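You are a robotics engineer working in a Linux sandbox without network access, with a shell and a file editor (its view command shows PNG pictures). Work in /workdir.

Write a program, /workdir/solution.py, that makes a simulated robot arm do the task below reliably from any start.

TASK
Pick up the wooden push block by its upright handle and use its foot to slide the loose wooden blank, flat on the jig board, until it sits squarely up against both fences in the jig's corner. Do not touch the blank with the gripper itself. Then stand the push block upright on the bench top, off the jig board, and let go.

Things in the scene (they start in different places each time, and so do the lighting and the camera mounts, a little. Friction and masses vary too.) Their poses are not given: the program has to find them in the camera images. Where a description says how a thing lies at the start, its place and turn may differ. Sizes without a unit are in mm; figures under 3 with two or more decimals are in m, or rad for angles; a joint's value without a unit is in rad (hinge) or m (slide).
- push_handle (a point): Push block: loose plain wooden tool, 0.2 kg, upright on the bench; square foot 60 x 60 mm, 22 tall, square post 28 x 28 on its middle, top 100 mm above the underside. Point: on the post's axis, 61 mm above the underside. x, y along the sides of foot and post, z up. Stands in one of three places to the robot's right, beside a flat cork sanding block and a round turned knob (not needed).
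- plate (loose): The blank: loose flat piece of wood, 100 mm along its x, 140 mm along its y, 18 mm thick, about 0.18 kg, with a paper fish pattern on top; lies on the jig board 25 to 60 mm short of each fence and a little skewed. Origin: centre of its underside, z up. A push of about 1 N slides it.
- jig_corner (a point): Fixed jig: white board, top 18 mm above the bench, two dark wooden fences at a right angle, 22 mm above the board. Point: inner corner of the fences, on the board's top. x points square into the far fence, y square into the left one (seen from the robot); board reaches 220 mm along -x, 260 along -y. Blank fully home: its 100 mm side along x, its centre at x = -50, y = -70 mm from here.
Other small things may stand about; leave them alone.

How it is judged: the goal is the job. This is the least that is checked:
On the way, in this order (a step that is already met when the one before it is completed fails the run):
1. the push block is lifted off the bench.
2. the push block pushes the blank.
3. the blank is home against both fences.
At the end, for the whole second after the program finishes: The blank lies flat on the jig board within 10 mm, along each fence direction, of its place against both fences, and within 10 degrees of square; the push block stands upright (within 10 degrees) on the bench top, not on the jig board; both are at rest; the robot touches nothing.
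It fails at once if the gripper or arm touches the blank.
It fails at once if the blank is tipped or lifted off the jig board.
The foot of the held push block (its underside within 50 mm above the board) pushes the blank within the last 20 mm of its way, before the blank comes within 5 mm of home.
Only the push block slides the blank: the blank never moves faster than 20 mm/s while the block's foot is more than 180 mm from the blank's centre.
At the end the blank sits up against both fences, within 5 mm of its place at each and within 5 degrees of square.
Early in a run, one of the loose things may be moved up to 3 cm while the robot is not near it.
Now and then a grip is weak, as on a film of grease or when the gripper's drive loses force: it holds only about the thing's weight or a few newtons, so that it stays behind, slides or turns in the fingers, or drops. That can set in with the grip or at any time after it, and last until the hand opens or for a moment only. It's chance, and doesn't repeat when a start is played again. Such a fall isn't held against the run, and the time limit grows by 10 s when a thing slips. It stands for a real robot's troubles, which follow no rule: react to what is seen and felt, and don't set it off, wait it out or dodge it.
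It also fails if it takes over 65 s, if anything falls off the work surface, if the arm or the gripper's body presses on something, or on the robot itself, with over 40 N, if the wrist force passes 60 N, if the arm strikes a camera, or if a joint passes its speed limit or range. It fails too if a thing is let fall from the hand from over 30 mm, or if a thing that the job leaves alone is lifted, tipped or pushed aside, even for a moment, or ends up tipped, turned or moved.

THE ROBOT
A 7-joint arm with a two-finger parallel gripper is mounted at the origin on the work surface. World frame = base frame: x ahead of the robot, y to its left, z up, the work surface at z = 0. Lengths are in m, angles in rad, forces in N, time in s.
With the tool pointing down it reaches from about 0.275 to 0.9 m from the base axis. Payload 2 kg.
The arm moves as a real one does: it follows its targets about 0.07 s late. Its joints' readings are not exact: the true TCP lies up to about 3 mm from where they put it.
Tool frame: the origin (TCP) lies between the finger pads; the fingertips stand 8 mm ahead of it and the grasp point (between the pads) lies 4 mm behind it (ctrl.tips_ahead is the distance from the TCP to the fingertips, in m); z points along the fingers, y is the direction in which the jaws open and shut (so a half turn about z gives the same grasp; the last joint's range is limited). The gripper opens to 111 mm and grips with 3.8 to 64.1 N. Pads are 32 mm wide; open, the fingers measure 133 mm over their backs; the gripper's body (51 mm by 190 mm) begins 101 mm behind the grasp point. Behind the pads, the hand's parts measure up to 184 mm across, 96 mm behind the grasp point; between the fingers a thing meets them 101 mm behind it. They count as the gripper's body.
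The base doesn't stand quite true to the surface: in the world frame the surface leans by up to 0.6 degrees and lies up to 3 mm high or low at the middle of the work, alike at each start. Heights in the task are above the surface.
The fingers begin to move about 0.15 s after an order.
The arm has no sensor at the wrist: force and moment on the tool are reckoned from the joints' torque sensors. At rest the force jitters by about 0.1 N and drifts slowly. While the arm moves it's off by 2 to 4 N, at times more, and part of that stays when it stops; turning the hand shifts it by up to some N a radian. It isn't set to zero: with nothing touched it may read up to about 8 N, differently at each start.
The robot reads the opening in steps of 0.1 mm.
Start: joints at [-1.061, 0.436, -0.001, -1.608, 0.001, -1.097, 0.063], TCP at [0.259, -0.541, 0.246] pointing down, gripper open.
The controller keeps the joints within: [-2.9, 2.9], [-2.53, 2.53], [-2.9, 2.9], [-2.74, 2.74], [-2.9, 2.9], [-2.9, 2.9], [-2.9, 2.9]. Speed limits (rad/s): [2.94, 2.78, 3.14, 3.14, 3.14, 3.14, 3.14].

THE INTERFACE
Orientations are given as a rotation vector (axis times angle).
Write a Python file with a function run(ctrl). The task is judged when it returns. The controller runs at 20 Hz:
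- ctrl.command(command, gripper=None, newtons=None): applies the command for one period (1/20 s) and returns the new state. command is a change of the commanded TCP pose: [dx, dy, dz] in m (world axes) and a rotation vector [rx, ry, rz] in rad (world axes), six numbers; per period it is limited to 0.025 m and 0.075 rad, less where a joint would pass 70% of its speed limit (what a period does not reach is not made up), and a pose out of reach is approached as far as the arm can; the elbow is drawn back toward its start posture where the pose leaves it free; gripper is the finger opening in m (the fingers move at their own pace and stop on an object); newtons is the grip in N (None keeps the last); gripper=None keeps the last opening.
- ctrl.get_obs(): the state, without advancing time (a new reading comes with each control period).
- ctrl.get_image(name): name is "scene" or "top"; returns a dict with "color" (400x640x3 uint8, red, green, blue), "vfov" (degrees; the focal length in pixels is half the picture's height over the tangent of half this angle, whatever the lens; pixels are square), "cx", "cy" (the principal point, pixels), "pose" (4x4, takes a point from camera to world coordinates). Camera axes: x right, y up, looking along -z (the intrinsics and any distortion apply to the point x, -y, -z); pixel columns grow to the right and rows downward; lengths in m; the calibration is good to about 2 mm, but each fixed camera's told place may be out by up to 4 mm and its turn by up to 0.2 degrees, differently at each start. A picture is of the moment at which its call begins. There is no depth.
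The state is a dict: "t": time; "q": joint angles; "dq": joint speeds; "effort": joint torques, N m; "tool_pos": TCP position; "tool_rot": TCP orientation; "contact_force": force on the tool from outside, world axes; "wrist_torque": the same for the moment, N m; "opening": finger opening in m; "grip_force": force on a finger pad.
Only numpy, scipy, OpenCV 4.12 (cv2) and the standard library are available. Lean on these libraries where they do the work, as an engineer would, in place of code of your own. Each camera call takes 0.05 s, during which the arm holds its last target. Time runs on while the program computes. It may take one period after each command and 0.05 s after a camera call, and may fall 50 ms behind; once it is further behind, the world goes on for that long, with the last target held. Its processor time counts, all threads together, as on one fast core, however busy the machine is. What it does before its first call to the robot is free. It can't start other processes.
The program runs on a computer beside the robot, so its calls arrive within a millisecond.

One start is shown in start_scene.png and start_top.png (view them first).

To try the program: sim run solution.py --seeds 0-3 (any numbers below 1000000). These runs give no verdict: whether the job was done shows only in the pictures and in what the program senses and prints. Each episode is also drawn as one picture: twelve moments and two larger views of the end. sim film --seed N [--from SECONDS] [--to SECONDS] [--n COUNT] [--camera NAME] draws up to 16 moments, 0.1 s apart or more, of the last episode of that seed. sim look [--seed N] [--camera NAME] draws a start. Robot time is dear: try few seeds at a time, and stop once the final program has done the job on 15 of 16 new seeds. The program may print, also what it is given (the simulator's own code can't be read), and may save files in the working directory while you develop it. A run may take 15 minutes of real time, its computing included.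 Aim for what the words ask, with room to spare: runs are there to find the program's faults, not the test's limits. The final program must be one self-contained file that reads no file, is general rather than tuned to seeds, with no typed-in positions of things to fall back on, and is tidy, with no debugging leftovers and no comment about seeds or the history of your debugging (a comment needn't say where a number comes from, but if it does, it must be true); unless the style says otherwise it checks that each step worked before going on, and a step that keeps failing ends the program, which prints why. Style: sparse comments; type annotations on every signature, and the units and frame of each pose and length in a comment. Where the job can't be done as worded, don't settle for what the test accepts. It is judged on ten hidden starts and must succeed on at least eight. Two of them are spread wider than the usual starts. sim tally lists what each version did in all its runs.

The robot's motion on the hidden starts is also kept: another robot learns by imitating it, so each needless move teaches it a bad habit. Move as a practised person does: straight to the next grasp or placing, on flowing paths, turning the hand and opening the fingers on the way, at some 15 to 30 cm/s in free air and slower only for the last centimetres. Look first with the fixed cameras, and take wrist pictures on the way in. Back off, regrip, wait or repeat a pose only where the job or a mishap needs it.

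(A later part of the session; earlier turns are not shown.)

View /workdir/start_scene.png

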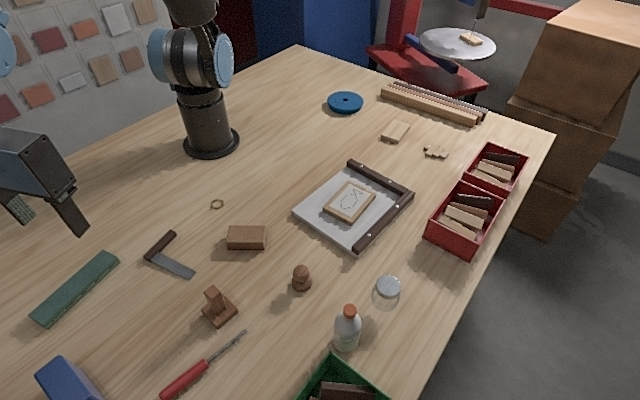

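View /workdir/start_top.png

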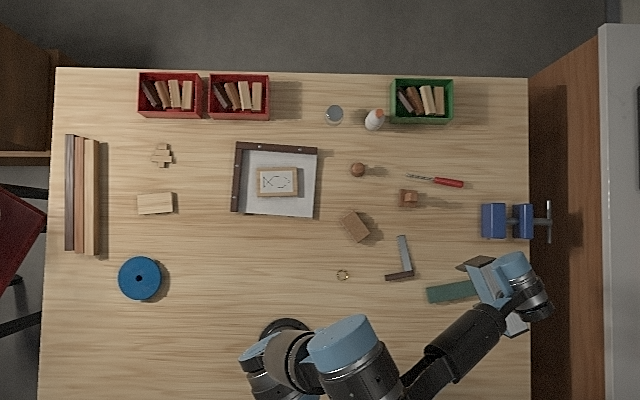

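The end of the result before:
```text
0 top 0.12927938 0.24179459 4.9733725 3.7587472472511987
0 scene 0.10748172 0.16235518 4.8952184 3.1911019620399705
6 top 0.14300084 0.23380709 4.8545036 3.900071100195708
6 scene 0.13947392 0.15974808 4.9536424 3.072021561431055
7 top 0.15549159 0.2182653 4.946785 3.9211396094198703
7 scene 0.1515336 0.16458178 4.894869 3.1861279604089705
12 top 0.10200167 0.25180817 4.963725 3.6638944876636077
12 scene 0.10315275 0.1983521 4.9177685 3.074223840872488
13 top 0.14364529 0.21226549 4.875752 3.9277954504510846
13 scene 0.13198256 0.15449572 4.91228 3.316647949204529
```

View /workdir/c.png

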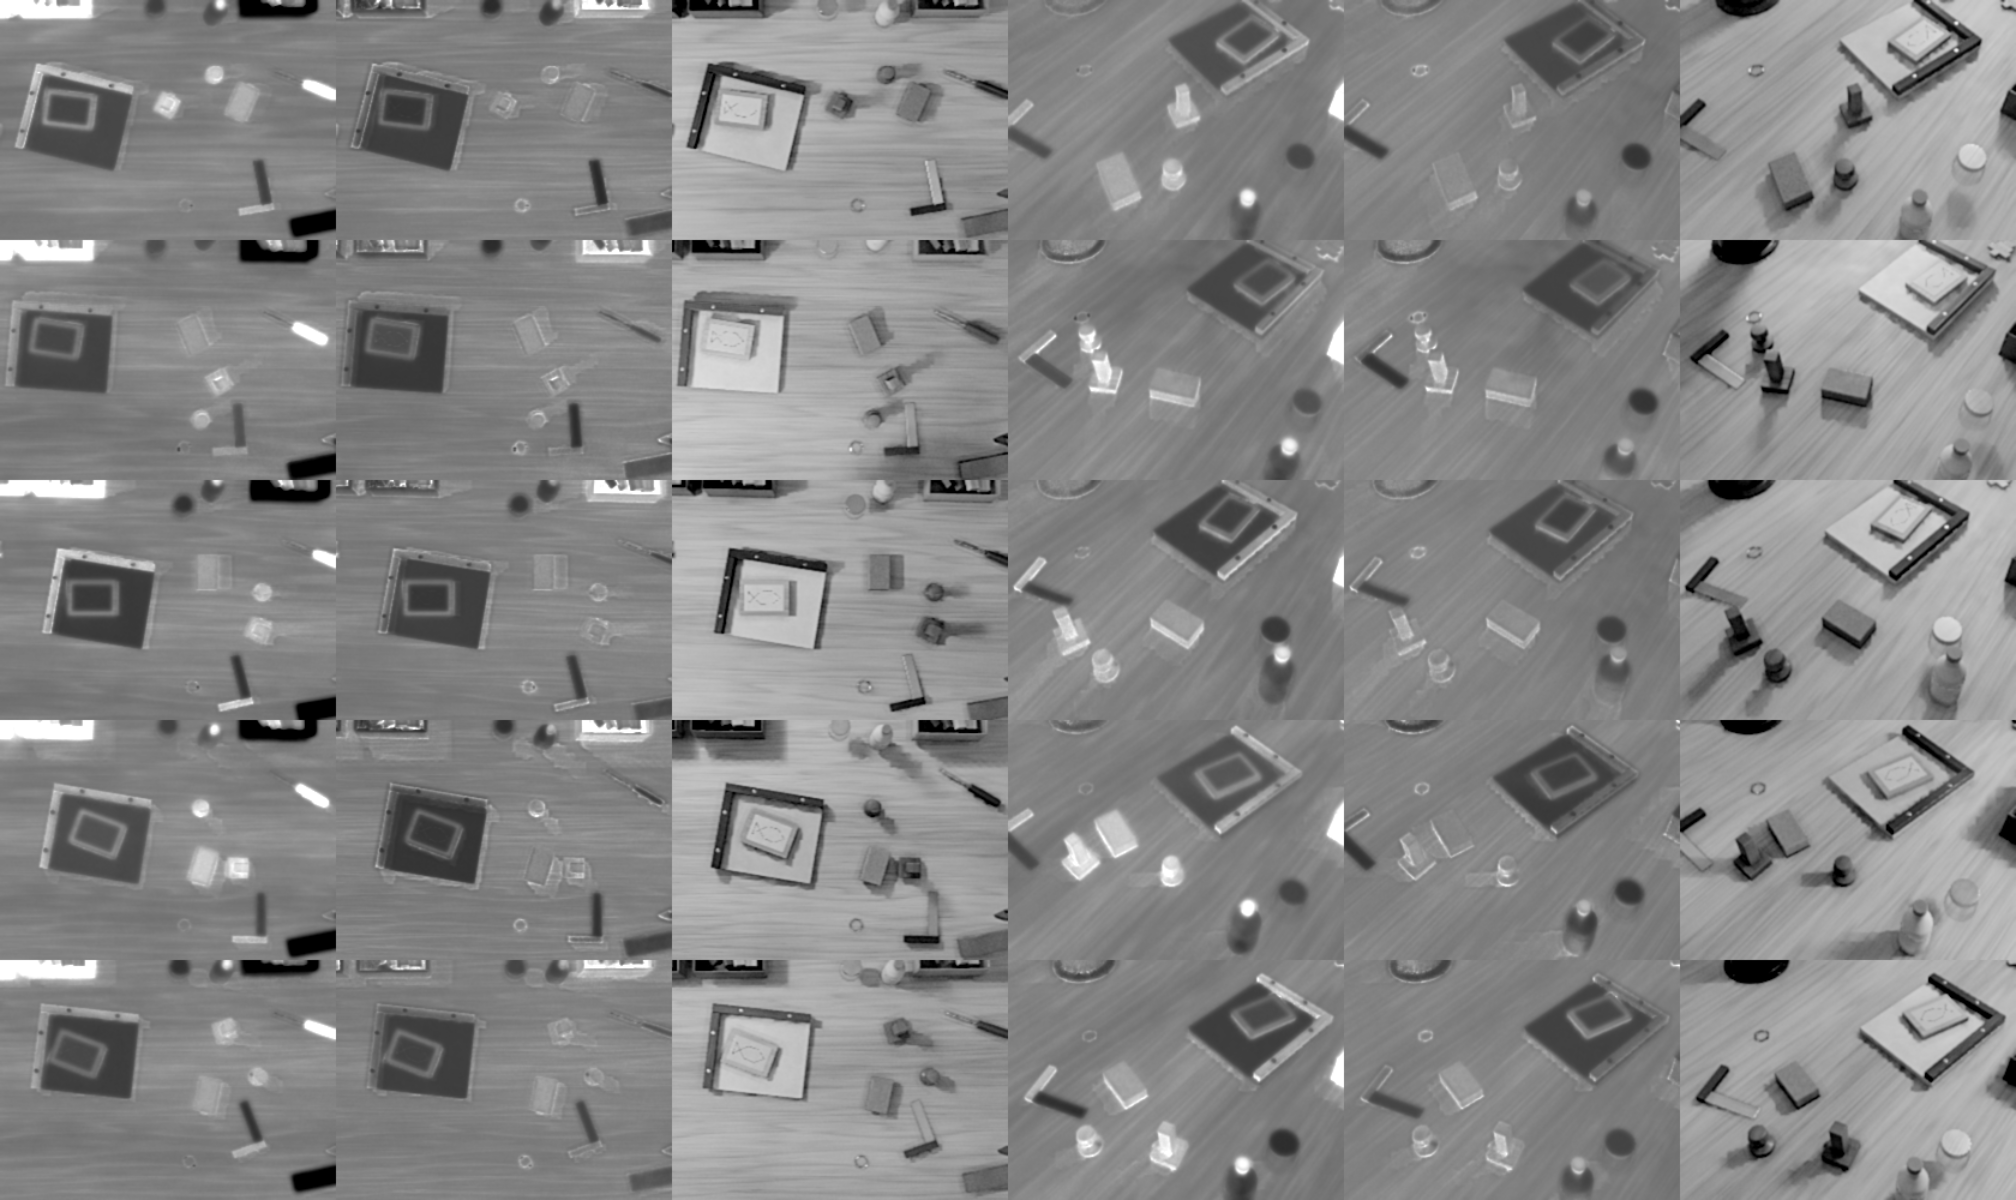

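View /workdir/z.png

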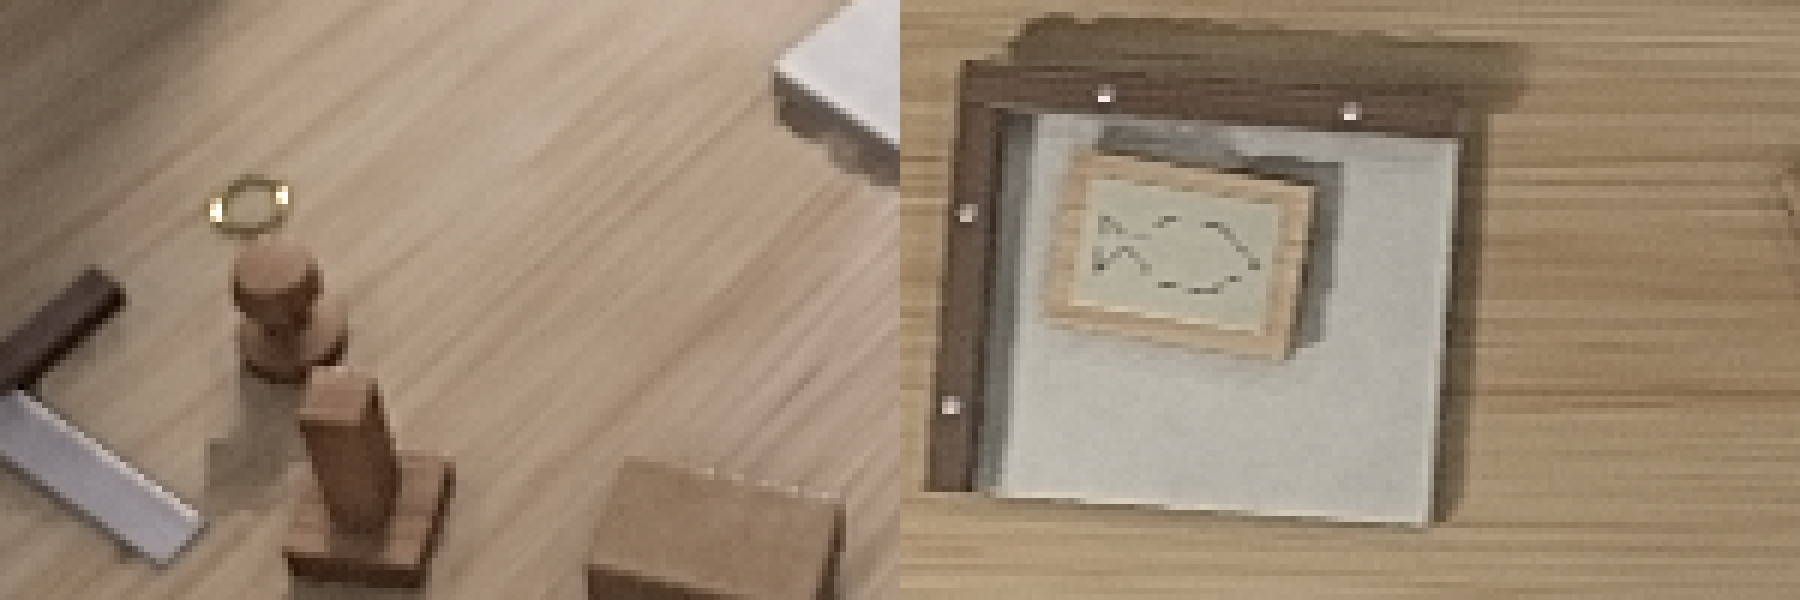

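```bash
cd /workdir; cat > rect.py <<'E'
import pickle,cv2,numpy as np
def proj(c,P):
    T=c['pose']; f=200/np.tan(np.radians(c['vfov'])/2); p=(P-T[:3,3])@T[:3,:3]
    return np.stack([c['cx']-f*p[...,0]/p[...,2],c['cy']+f*p[...,1]/p[...,2]],-1).astype(np.float32)
def warp(c,P,im): return cv2.remap(im,proj(c,P),None,cv2.INTER_CUBIC)
acc={}
for i in range(16):
    d=pickle.load(open(f'data/s{i}.pkl','rb')); c=d['top']
    X,Y=np.meshgrid(np.arange(.2,.8,.002),np.arange(-.3,.4,.002),indexing='ij')
    L=np.log(cv2.GaussianBlur(c['color'].astype(np.float32),(0,0),.8)+4)
    w=warp(c,np.dstack([X,Y,X*0+.018]),L[...,0]-L[...,2])
    m=(w<0.5*np.median(w)).astype(np.uint8)
    cs=max(cv2.findContours(m,0,1)[0],key=cv2.contourArea)
    r=cv2.minAreaRect(cs); b=cv2.boxPoints(r)[:,::-1]*.002+[.2,-.3]
    k=np.argmin(b.sum(1)); e=[b[(k+1)%4]-b[k],b[k-1]-b[k]]; ex=max(e,key=lambda v:v[0]); ex/=np.linalg.norm(ex); ey=np.array([-ex[1],ex[0]])
    o=b[k]+.22*ex+.26*ey
    print(i,o.round(3),np.degrees(np.arctan2(ex[1],ex[0])).round(1),np.array(r[1])*2)
    U,V=np.meshgrid(.05-np.arange(300)*.001,.05-np.arange(340)*.001,indexing='ij')
    for n in ('top','scene'):
      P=np.dstack([o[0]+U*ex[0]+V*ey[0],o[1]+U*ex[1]+V*ey[1],U*0+.04])
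      acc.setdefault(n,[]).append(warp(d[n],P,d[n]['color']))
t=[np.hstack([np.mean(acc[n],0).astype(np.uint8),acc[n][3],acc[n][7]]) for n in acc]
im=cv2.resize(np.vstack(t)[...,::-1],None,fx=2,fy=2)
cv2.imwrite('r.png',im)
E
python3 rect.py
```

View /workdir/r.png

```text
0 [0.63  0.215] -13.9 [258.28131104 218.3752594 ]
1 [0.673 0.2  ] 12.8 [220.31036377 261.38391113]
2 [0.608 0.091] -11.7 [258.52828979 220.43443298]
3 [0.644 0.241] 2.5 [219.35800171 258.62524414]
4 [0.673 0.126] -12.3 [257.97454834 219.4822998 ]
5 [0.616 0.28 ] -6.4 [260.60235596 218.57901001]
6 [0.637 0.279] -3.4 [260.3734436  221.14715576]
7 [0.607 0.183] -7.8 [257.94799805 218.84094238]
8 [0.584 0.218] 8.0 [218.93484497 256.58505249]
9 [0.622 0.124] 7.8 [215.47261047 251.16183472]
10 [0.672 0.095] -10.2 [253.95866394 217.74072266]
11 [0.587 0.166] -13.6 [257.21633911 218.34233093]
12 [0.629 0.169] -9.2 [259.9730835  219.66650391]
13 [0.686 0.214] -6.9 [258.94848633 220.43486023]
14 [0.654 0.187] 10.4 [222.03276062 260.26226807]
15 [0.654 0.228] -13.0 [259.32659912 219.68104553]
```

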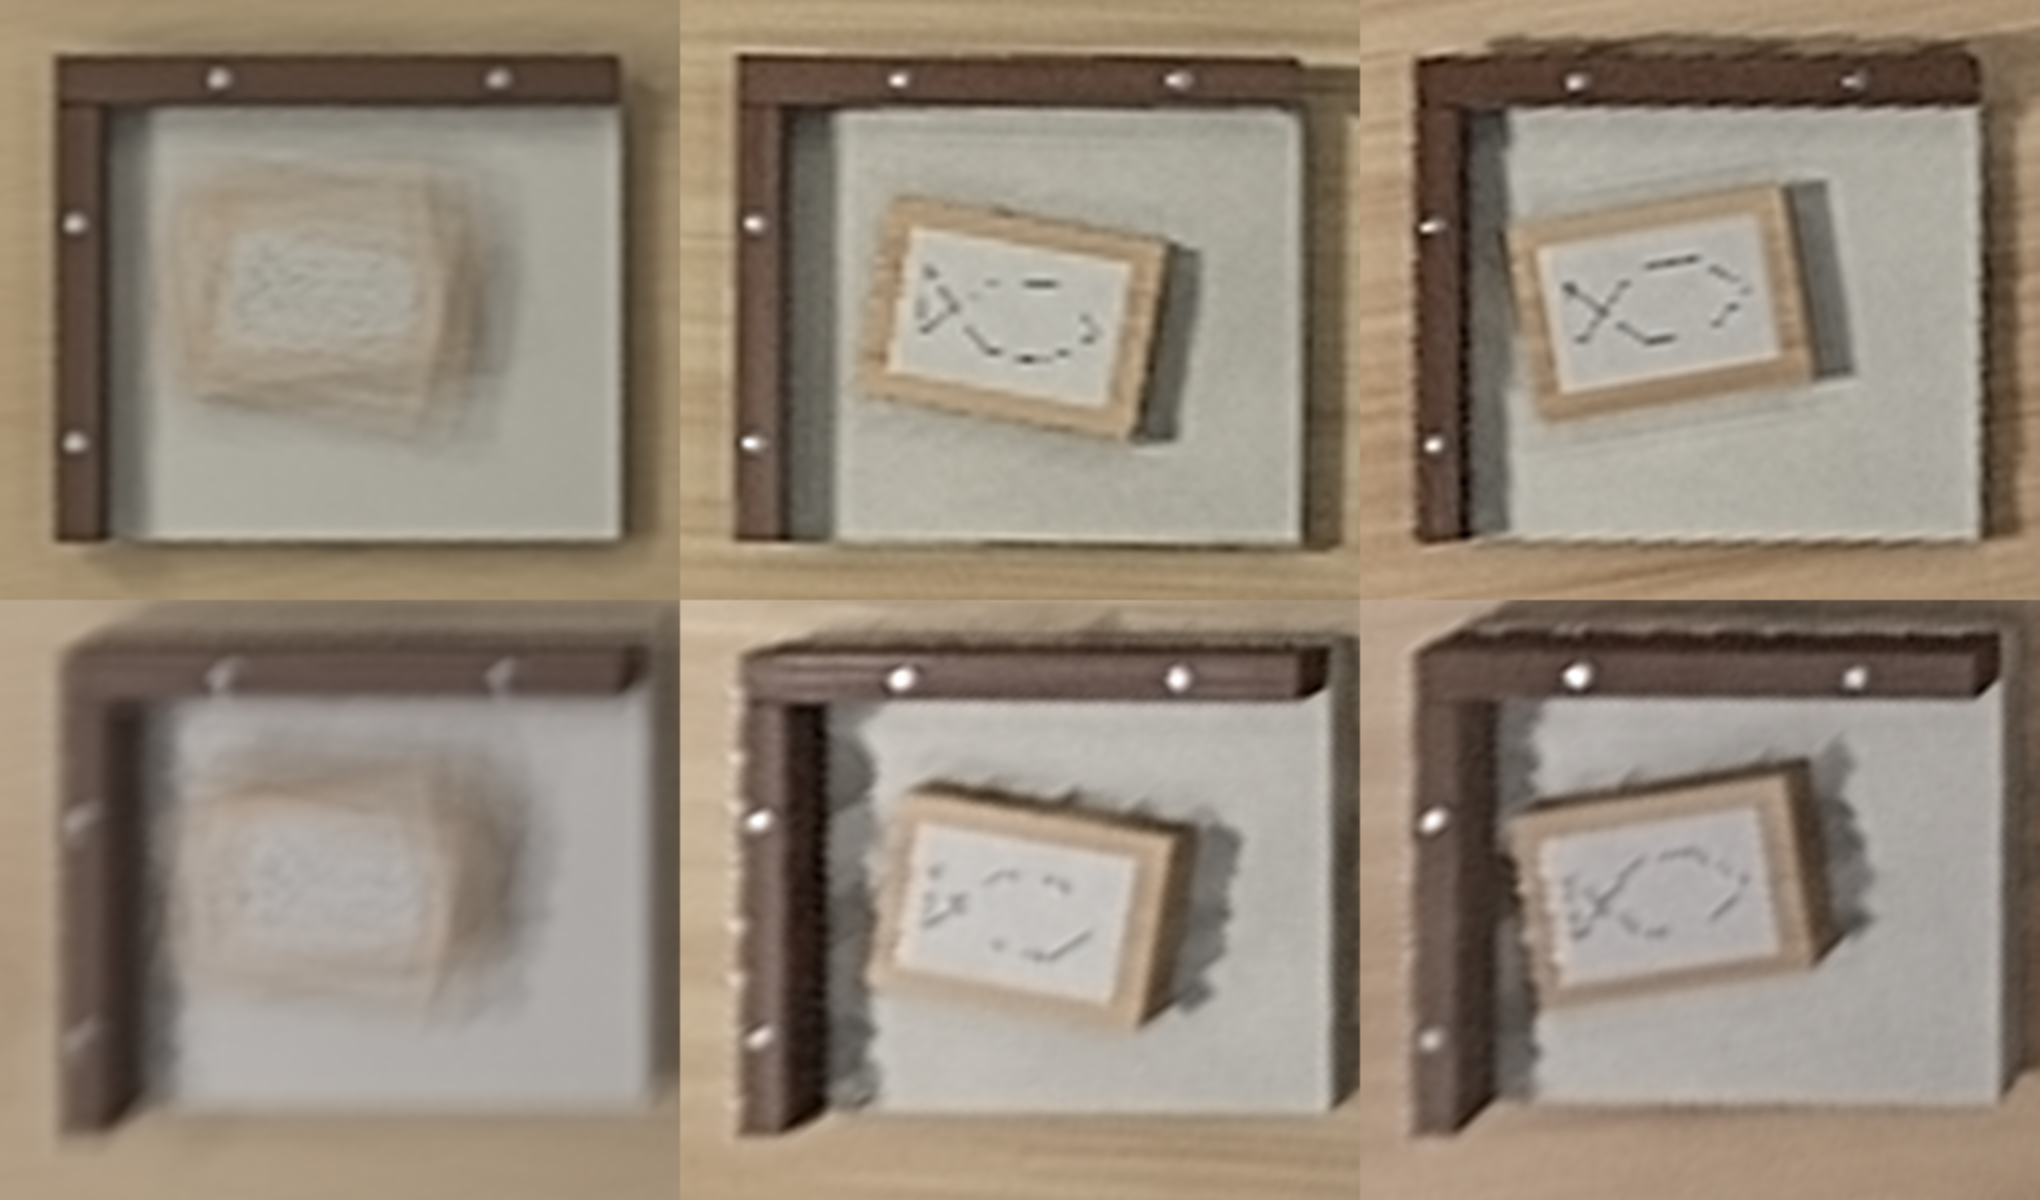

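```bash
cd /workdir; cat > vis.py <<'E'
"""Slide a blank into the corner of a jig with a push block, then stand the block on the bench.

Lengths are in m, angles in rad, forces in N and times in s. A pose is a 4x4 matrix that takes
a point from a thing's own frame to the world frame, unless a comment names another frame.
"""
from __future__ import annotations

import itertools
from collections.abc import Callable, Iterator, Sequence
from typing import Any

import cv2
import numpy as np
from scipy import ndimage
from scipy.interpolate import BSpline
from scipy.spatial.transform import Rotation

cv2.setNumThreads(1)
Array = np.ndarray

# Sizes, m.
BOARD_TOP = 0.018
BOARD = np.array([0.220, 0.260])
FENCE_WIDTH, FENCE_HEIGHT = 0.024, 0.022
BLANK_HALF, BLANK_THICK = np.array([0.050, 0.070]), 0.018
PAPER_HALF = np.array([0.036, 0.056])
FOOT_HALF, FOOT_HEIGHT = 0.030, 0.022
POST_HALF, POST_TOP = 0.014, 0.100


class Failure(Exception):
    """A step could not be done."""


def pose(x: float = 0.0, y: float = 0.0, z: float = 0.0, yaw: float = 0.0) -> Array:
    """Level pose at x, y, z (m), turned by yaw (rad) about z."""
    c, s = np.cos(yaw), np.sin(yaw)
    return np.array([[c, -s, 0, x], [s, c, 0, y], [0, 0, 1, z], [0, 0, 0, 1.0]])


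def apply(frame: Array, points: Array | Sequence[float]) -> Array:
    """Points (m) of a frame, expressed in that frame's parent."""
    return np.asarray(points) @ frame[:3, :3].T + frame[:3, 3]


def yaw_of(frame: Array) -> float:
    """Heading (rad) of a frame's x axis in its parent."""
    return float(np.arctan2(frame[1, 0], frame[0, 0]))


def wrap(angle: float, period: float) -> float:
    return (angle + period / 2) % period - period / 2


def grid(*axes: Sequence[float] | Array) -> Array:
    return np.stack(np.meshgrid(*axes, indexing="ij"), -1).reshape(-1, len(axes))


def span(reach: float, step: float) -> Array:
    count = round(reach / step)
    return np.arange(-count, count + 1) * step


class Shape:
    """A union of boxes, each a low and a high corner (m, own frame), with points on its edges."""

    def __init__(self, boxes: Sequence[Sequence[Sequence[float]]], spacing: float) -> None:
        self.boxes = np.array(boxes, float)
        points, tangents = [], []
        for box, axis in itertools.product(self.boxes, range(3)):
            low, high = box[:, axis]
            count = round((high - low) / spacing)
            if count:
                ticks = [np.unique(box[:, k]) for k in range(3)]
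                ticks[axis] = low + (np.arange(count) + 0.5) / count * (high - low)
                points.append(grid(*ticks))
                tangents.append(np.tile(np.eye(3)[axis], (len(points[-1]), 1)))
        self.points, self.tangents = np.vstack(points), np.vstack(tangents)

    def hides(self, frame: Array, points: Array, eye: Array) -> Array:
        """Which points (m, world) this shape, at the pose frame, hides from the eye (m, world)."""
        start = (points - frame[:3, 3]) @ frame[:3, :3]
        ray = (eye - points) @ frame[:3, :3] + 1e-9
        cuts = (self.boxes[:, :, None] - start) / ray
        enter, leave = cuts.min(1).max(-1), cuts.max(1).min(-1)
        return (leave > np.maximum(enter, 0) + 1e-4).any(0)


def centred_box(half: float | Array, bottom: float, top: float) -> list[list[float]]:
    """Corners (m) of a box centred on the z axis."""
    x, y = np.broadcast_to(half, 2)
    return [[-x, -y, bottom], [x, y, top]]


# Origins: the fences' inner corner on the board; the middles of the blank's and the block's undersides.
JIG = Shape([[[*-BOARD, -BOARD_TOP], [FENCE_WIDTH, FENCE_WIDTH, 0]],
             [[0, -BOARD[1], 0], [FENCE_WIDTH, FENCE_WIDTH, FENCE_HEIGHT]],
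             [[-BOARD[0], 0, 0], [FENCE_WIDTH, FENCE_WIDTH, FENCE_HEIGHT]]], 0.012)
BLANK = Shape([centred_box(BLANK_HALF, 0, BLANK_THICK),
               centred_box(PAPER_HALF, BLANK_THICK, BLANK_THICK)], 0.008)
BLOCK = Shape([centred_box(FOOT_HALF, 0, FOOT_HEIGHT),
               centred_box(POST_HALF, FOOT_HEIGHT, POST_TOP)], 0.007)
Placed = tuple[Shape, Array]
LOG = np.log(np.arange(256, dtype=np.float32) + 8)


class View:
    """One picture, as colour maps relative to the bench's colour and as edge gradients."""

    def __init__(self, image: dict[str, Any], shift: Array | float = 0.0) -> None:
        """shift (m, world) corrects the camera's told place."""
        self.axes = image["pose"][:3, :3]
        self.eye = image["pose"][:3, 3] + shift
        self.focal = image["color"].shape[0] / 2 / np.tan(np.radians(image["vfov"]) / 2)
        self.centre = np.array([image["cx"], image["cy"]])
        red, green, blue = cv2.split(cv2.GaussianBlur(cv2.LUT(image["color"], LOG), (5, 5), 0.6))
        self.light, self.red, self.warm = 0.3 * red + 0.6 * green + 0.1 * blue, red - green, red - blue
        bench = np.c_[grid(np.linspace(0.25, 0.7, 20), np.linspace(-0.5, 0.4, 30)), np.zeros(600)]
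        for layer in (self.light, self.red, self.warm):
            layer -= np.median(self.sample(layer, bench))
        self.slopes = cv2.merge([cv2.Scharr(layer, -1, dx, 1 - dx, scale=1 / 32)
                                 for layer in (self.light, self.warm) for dx in (1, 0)])

    def project(self, points: Array) -> Array:
        """Pixels of points (m, world)."""
        local = ((points - self.eye).reshape(-1, 3) @ self.axes).reshape(points.shape)
        return self.centre + self.focal * local[..., :2] / local[..., 2:] * [-1, 1]

    def sample(self, layer: Array, points: Array) -> Array:
        """A map's values at a list or table of points (m, world)."""
        pixels = self.project(points).astype(np.float32)
        values = cv2.remap(layer, pixels.reshape(-1, *pixels.shape[-2:]), None, cv2.INTER_LINEAR)
        return values.reshape(points.shape[:-1] + layer.shape[2:])

    def edge_match(self, shape: Shape, frame: Array, moves: Array, others: Sequence[Placed]) -> Array:
        """Match, 0 to 1, of each edge point in sight with the picture, for each move (m, world)."""
        points = apply(frame, shape.points)
        seen = ~np.any([s.hides(f, points, self.eye) for s, f in [(shape, frame), *others]], 0)
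        if not seen.any():
            return np.zeros((len(moves), 0))
        points = points[seen]
        along = self.project(points + 1e-3 * shape.tangents[seen] @ frame[:3, :3].T) - self.project(points)
        length = np.linalg.norm(along, axis=1)
        tx, ty = (along / length[:, None]).T.astype(np.float32)
        lx, ly, wx, wy = np.moveaxis(self.sample(self.slopes, points + moves[:, None]), -1, 0)
        across = np.hypot(lx * ty - ly * tx, wx * ty - wy * tx)
        strength = np.maximum(across - np.abs(lx * tx + ly * ty), 0)
        return strength / (strength + 0.05) * (length / length.mean())


def best_match(views: Sequence[View], shape: Shape, frames: Sequence[Array], moves: Array,
               others: Sequence[Placed]) -> tuple[Array, float]:
    """The best of all poses made of one of the frames and one of the moves (m, world), and its score."""
    scores = []
    for frame in frames:
        match = np.hstack([view.edge_match(shape, frame, moves, others) for view in views])
        scores.append(match.sum(1) / (match.shape[1] + 5))
    i, j = np.unravel_index(np.argmax(scores), np.shape(scores))
    return pose(*moves[j]) @ frames[i], float(scores[i][j])


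def fit_level(views: Sequence[View], shape: Shape, guess: Array, reach: float, turn: float,
              others: Sequence[Placed] = ()) -> tuple[Array, float]:
    """Pose and score of a level thing within reach (m) and turn (rad) of the guessed pose."""
    step, turn_step = 0.003, 0.004 / np.abs(shape.boxes[..., :2]).max()
    for _ in range(3):
        frames = [guess @ pose(yaw=a) for a in span(turn, turn_step)]
        guess, score = best_match(views, shape, frames, grid(span(reach, step), span(reach, step), [0]), others)
        reach, turn, step, turn_step = step * 2 / 3, turn_step * 2 / 3, step / 3, turn_step / 3
    return guess, score


CELL = 0.004
# Bench cells within the arm's work area (m, world), rows along x and columns along y.
CELLS = np.stack(np.meshgrid(np.arange(0.16, 0.86, CELL), np.arange(-0.64, 0.5, CELL), [0.0],
                             indexing="ij"), -1)[:, :, 0]


def find_jig(top: View) -> Array:
    """Rough pose of the jig, from the white board's outline."""
    white = (top.sample(top.warm, CELLS + [0, 0, BOARD_TOP]) < -0.16).astype(np.uint8)
    outlines = cv2.findContours(white, cv2.RETR_EXTERNAL, cv2.CHAIN_APPROX_SIMPLE)[0]
    boxes = [cv2.minAreaRect(outline) for outline in outlines] or [((0, 0), (0, 0), 0)]
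    misfit = [np.abs(np.sort(box[1]) * CELL - BOARD).max() for box in boxes]
    if min(misfit) > 0.05:
        raise Failure("the jig board is not in sight")
    (column, row), _, angle = boxes[int(np.argmin(misfit))]
    x, y = CELLS[0, 0, :2] + CELL * np.array([row, column])
    return pose(x, y, BOARD_TOP, wrap(-np.radians(angle), np.pi / 2)) @ pose(*BOARD / 2)


def find_blank(views: Sequence[View], jig: Array, others: Sequence[Placed] = ()) -> tuple[Array, float]:
    """Pose and score of the blank: a wooden rim around white paper, on the white board."""
    def ring(half: Array) -> Array:
        t = np.linspace(-1, 1, 6)
        return np.c_[np.vstack([grid(t, [-1, 1]), grid([-1, 1], t)]) * half, np.full(24, BLANK_THICK)]

    rings = np.vstack([ring((BLANK_HALF + PAPER_HALF) / 2), ring(PAPER_HALF - 0.008)])
    places = apply(jig, grid(*[-half - np.arange(0, 0.115, 0.006) for half in BLANK_HALF], [0]))
    found = []
    for yaw in yaw_of(jig) + span(0.56, 0.08):
        warm = sum(view.sample(view.warm, places[:, None] + apply(pose(yaw=yaw), rings)) for view in views)
        contrast = np.clip(warm / len(views), -0.3, 0.0) @ np.repeat([1, -1], 24)
        found.append((contrast.max(), yaw, places[contrast.argmax()]))
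    _, yaw, place = max(found, key=lambda item: item[0])
    return fit_level(views, BLANK, pose(*place, yaw), 0.006, 0.1, [(JIG, jig), *others])


def brownness(view: View) -> Array:
    """Map, 0 to 1, of what is redder and darker than the bench, as the push block's wood is."""
    return np.clip(view.red / 0.08, 0, 1) * np.clip(-view.light / 0.2, 0, 1)


def find_block(views: Sequence[View], jig: Array) -> tuple[Array, float]:
    """Pose and score of the push block, standing anywhere on the bench."""
    cover = np.ones(CELLS.shape[:2])
    for view in views:
        brown = brownness(view)
        foot = cv2.blur(view.sample(brown, CELLS + [0, 0, FOOT_HEIGHT]), (13, 13))
        post = np.mean([view.sample(brown, CELLS + [0, 0, z]) for z in (0.07, 0.095)], 0)
        cover *= foot * cv2.blur(post, (5, 5))
    cover[board_distance(jig, CELLS) < FOOT_HALF / 2] = 0
    peaks = np.flatnonzero((cover == ndimage.maximum_filter(cover, 11)) & (cover > 0.2 * cover.max()))
    peaks = peaks[np.argsort(-cover.flat[peaks])[:5]]
    moves = grid(span(0.009, 0.003), span(0.009, 0.003), [0])
    fits = [best_match(views, BLOCK, [pose(*place, yaw) for yaw in np.arange(8) * np.pi / 16], moves, ())
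            for place in CELLS.reshape(-1, 3)[peaks]]
    if not fits:
        raise Failure("the push block is not in sight")
    DBG.append([round(f[1],2) for f in fits])
    return fit_level(views, BLOCK, max(fits, key=lambda fit: fit[1])[0], 0.003, 0.15)


def board_distance(jig: Array, points: Array) -> Array:
    """Level distance (m) of points (m, world) from the jig's outline, negative inside it."""
    low, high = JIG.boxes[0, :, :2]
    out = np.abs(apply(np.linalg.inv(jig), points)[..., :2] - (low + high) / 2) - (high - low) / 2
    return np.linalg.norm(np.maximum(out, 0), axis=-1) + np.minimum(out.max(-1), 0)
DBG=[]
E
cat > tv.py <<'E'
import pickle,time,sys,glob
from vis import *
np.set_printoptions(precision=1,suppress=True,linewidth=200)
def draw(v,img,items,c,R=45,s=4):
    u=v.project(np.array(c)).round().astype(int); x0,y0=u-R
    im=cv2.resize(cv2.getRectSubPix(img[...,::-1].copy(),(2*R+1,2*R+1),tuple(map(float,u))),None,fx=s,fy=s,interpolation=cv2.INTER_CUBIC)
    for sh,f in items:
        P=apply(f,sh.points); P=P[~np.any([a.hides(b,P,v.eye) for a,b in items],0)]
        if len(P)==0: continue
        for p in (v.project(P)-[x0,y0]+.5)*s-.5: cv2.circle(im,tuple(p.round().astype(int).tolist()),1,(0,255,0),-1)
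    return im
def xyz(f): return np.r_[f[:3,3][:2]*1000,np.degrees(yaw_of(f))]
if __name__=='__main__':
  T=[];T2=[]
  for i in range(int(sys.argv[1]),int(sys.argv[2])):
    d=pickle.load(open(f'data/s{i}.pkl','rb')); t0=time.process_time()
    V=[View(d['top']),View(d['scene'])]; t1=time.process_time()
    j0=find_jig(V[0]); ja,sa=fit_level(V[:1],JIG,j0,.009,.04); jb,sb=fit_level(V[1:],JIG,ja,.015,.02)
    jig=pose(*(ja[:3,3]+jb[:3,3])/2,(yaw_of(ja)+yaw_of(jb))/2)
    V[0].eye=V[0].eye+jig[:3,3]-ja[:3,3]; V[1].eye=V[1].eye+jig[:3,3]-jb[:3,3]; t2=time.process_time()
    bl,s2=find_blank(V,jig); t3=time.process_time(); bk,s3=find_block(V,jig); t4=time.process_time()
    b1,s21=find_blank(V[1:],jig)
    k0,_=fit_level(V[:1],BLOCK,bk,.009,.15);k1,s31=fit_level(V[1:],BLOCK,bk,.009,.15)
    print(i,'dj',xyz(jb)-xyz(ja),'%.2f %.2f'%(sa,sb),'bl',xyz(np.linalg.inv(jig)@bl),xyz(b1)-xyz(bl),'%.2f %.2f'%(s2,s21),'bk',xyz(bk),xyz(k1)-xyz(k0),'%.2f %.2f'%(s3,s31),DBG[-1],np.diff([t0,t1,t2,t3,t4])*1000)
    it=[(JIG,jig),(BLANK,bl),(BLOCK,bk)]
    T.append(np.hstack([draw(v,d[n]['color'],it,apply(bk,[0,0,.04]),24,5) for v,n in zip(V,('top','scene'))]))
    T2.append(draw(V[1],d['scene']['color'],it,apply(jig,[-.1,-.12,0]),60,4))
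  for t,n in ((T,'o1'),(T2,'o2')): cv2.imwrite(n+'.png',np.vstack([np.hstack(t[k:k+4]) for k in range(0,len(t),4)]))
E
export OMP_NUM_THREADS=1; python3 tv.py 0 16
```

View /workdir/o1.png

View /workdir/o2.png

```text
0 dj [-8.3  1.  -0.3] 0.79 0.67 bl [-83.6 -97.8   6.6] [ 1.7 -0.7  0.7] 0.66 0.66 bk [ 534.  -136.7   61.3] [ 1.3 -0.7  0.8] 0.53 0.57 [0.39, 0.48, 0.38, 0.24, 0.34] [29.2 24.  34.3 56.1]
1 dj [  2.7 -10.3   0. ] 0.74 0.74 bl [ -96.8 -114.2   -2.9] [ 0.7  0.7 -0.4] 0.58 0.58 bk [ 569.  -346.3   -1.7] [4.3 1.3 1.7] 0.49 0.53 [0.4, 0.48, 0.47, 0.35, 0.34] [22.7 23.8 32.9 53.3]
2 dj [-6.3  5.3  0. ] 0.75 0.70 bl [ -90.3 -103.5  -12.4] [ 1.  -3.   0.1] 0.57 0.61 bk [828.3 260.   25. ] [-15.7   9.7 -11.9] 0.44 0.51 [0.29, 0.27, 0.41, 0.43, 0.42] [ 9.4 22.8 32.4 53.4]
3 dj [-1.3 -0.7  0.5] 0.77 0.73 bl [-106.2 -113.8   -9.5] [0.3 0.6 0. ] 0.60 0.61 bk [ 476.7 -311.7    0.8] [ 2.3  5.7 -2.5] 0.53 0.56 [0.42, 0.42, 0.3, 0.5, 0.4] [ 8.8 25.2 33.3 54.7]
4 dj [-3.   3.7  0.7] 0.74 0.67 bl [ -88.7 -116.5   -8.8] [ 1.  -0.7 -0. ] 0.65 0.66 bk [ 509.3 -435.7   -4.2] [ 5.3 -2.   0. ] 0.54 0.59 [0.41, 0.3, 0.4, 0.5, 0.39] [ 8.9 23.  32.1 51.9]
5 dj [ 1.3 -4.7  0.1] 0.80 0.69 bl [-105.9 -116.2  -13. ] [-1.  -0.3  0. ] 0.64 0.62 bk [816.  278.3  12.1] [-14.7  -5.3 -12.7] 0.42 0.51 [0.41, 0.41, 0.41, 0.42, 0.42] [ 4.6 22.8 32.  53.4]
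6 dj [2.  3.7 0.6] 0.67 0.65 bl [ -76.4 -106.1   -5.1] [-80.2  38.2   4.7] 0.54 0.28 bk [ 440.  -289.    28.7] [-2.7  0.7 -0.8] 0.53 0.63 [0.35, 0.37, 0.36, 0.32, 0.51] [ 5.1 23.1 32.7 52.7]
7 dj [ 0.3  2.7 -0.1] 0.79 0.68 bl [-99.8 -99.2   8.8] [ 1.  -0.7  1.1] 0.67 0.67 bk [ 412.7 -373.3   65.8] [-0.3  0.   0.8] 0.53 0.63 [0.49, 0.34, 0.37, 0.38, 0.32] [ 8.6 23.3 31.8 52.1]
8 dj [ 6.  -6.3  0. ] 0.78 0.61 bl [ -79.8 -114.3   -3.1] [ 0.   0.3 -0.1] 0.56 0.57 bk [ 487.  -165.    73.7] [ 4.7  8.  -2.5] 0.46 0.51 [0.39, 0.45, 0.33, 0.27, 0.31] [ 8.2 23.1 32.1 52.9]
9 dj [-5.3 -0.7 -0.3] 0.74 0.70 bl [-84.4 -95.9  11.9] [-1.8  1.3 -0.4] 0.65 0.62 bk [810.  264.3  10.4] [ 7.  17.7  2.5] 0.42 0.52 [0.41, 0.41, 0.41, 0.4, 0.41] [ 4.7 22.9 32.7 53.3]
10 dj [ 2.   5.3 -0.2] 0.69 0.64 bl [ -91.9 -124.3   10.3] [-0.3 -1.3  0. ] 0.53 0.55 bk [ 495.3 -307.7   65.8] [ 0.3  1.3 -2.5] 0.43 0.47 [0.37, 0.42, 0.35, 0.31, 0.28] [ 5.  22.9 32.3 53.2]
11 dj [ 2.  -1.   0.4] 0.75 0.70 bl [-105.3  -97.6  -10.6] [-0.3 -1.7 -0.4] 0.63 0.65 bk [ 496.7 -219.3   -1.7] [5.3 4.3 5.9] 0.57 0.65 [0.3, 0.43, 0.44, 0.56, 0.3] [ 4.7 22.4 33.2 53.8]
12 dj [ 4.  -4.7 -0.1] 0.70 0.61 bl [ -94.8 -121.1  -11.4] [ 0.  -1.3  0. ] 0.61 0.58 bk [ 420.  -341.3    0.8] [0.7 2.  0.8] 0.52 0.53 [0.51, 0.5, 0.49, 0.38, 0.38] [ 7.2 22.8 32.5 54.1]
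13 dj [-2.  -2.3  0. ] 0.72 0.68 bl [-105.7  -96.8  -14.1] [-1.3 -1.3  0.9] 0.60 0.62 bk [821.3 275.3  17.2] [-21.7  -8.  -19.5] 0.40 0.52 [0.37, 0.38, 0.38, 0.38, 0.37] [ 5.8 24.  33.  54.7]
14 dj [ 0.   1.7 -0.3] 0.72 0.65 bl [ -86.2 -109.6    6. ] [ 1.  -2.7  0. ] 0.61 0.54 bk [ 399.3 -187.7   52.9] [ 3.3 -2.   0.8] 0.55 0.60 [0.39, 0.39, 0.52, 0.3, 0.4] [11.5 24.1 32.4 52.7]
15 dj [ 1.7 -2.3  1. ] 0.68 0.68 bl [ -89.2 -124.4   -4.9] [-0.2 -1.5  0.7] 0.63 0.66 bk [ 445.3 -450.    10.4] [-1.3 -1.   4.2] 0.49 0.53 [0.47, 0.33, 0.35, 0.32, 0.36] [ 6.1 23.1 32.1 54.1]
```

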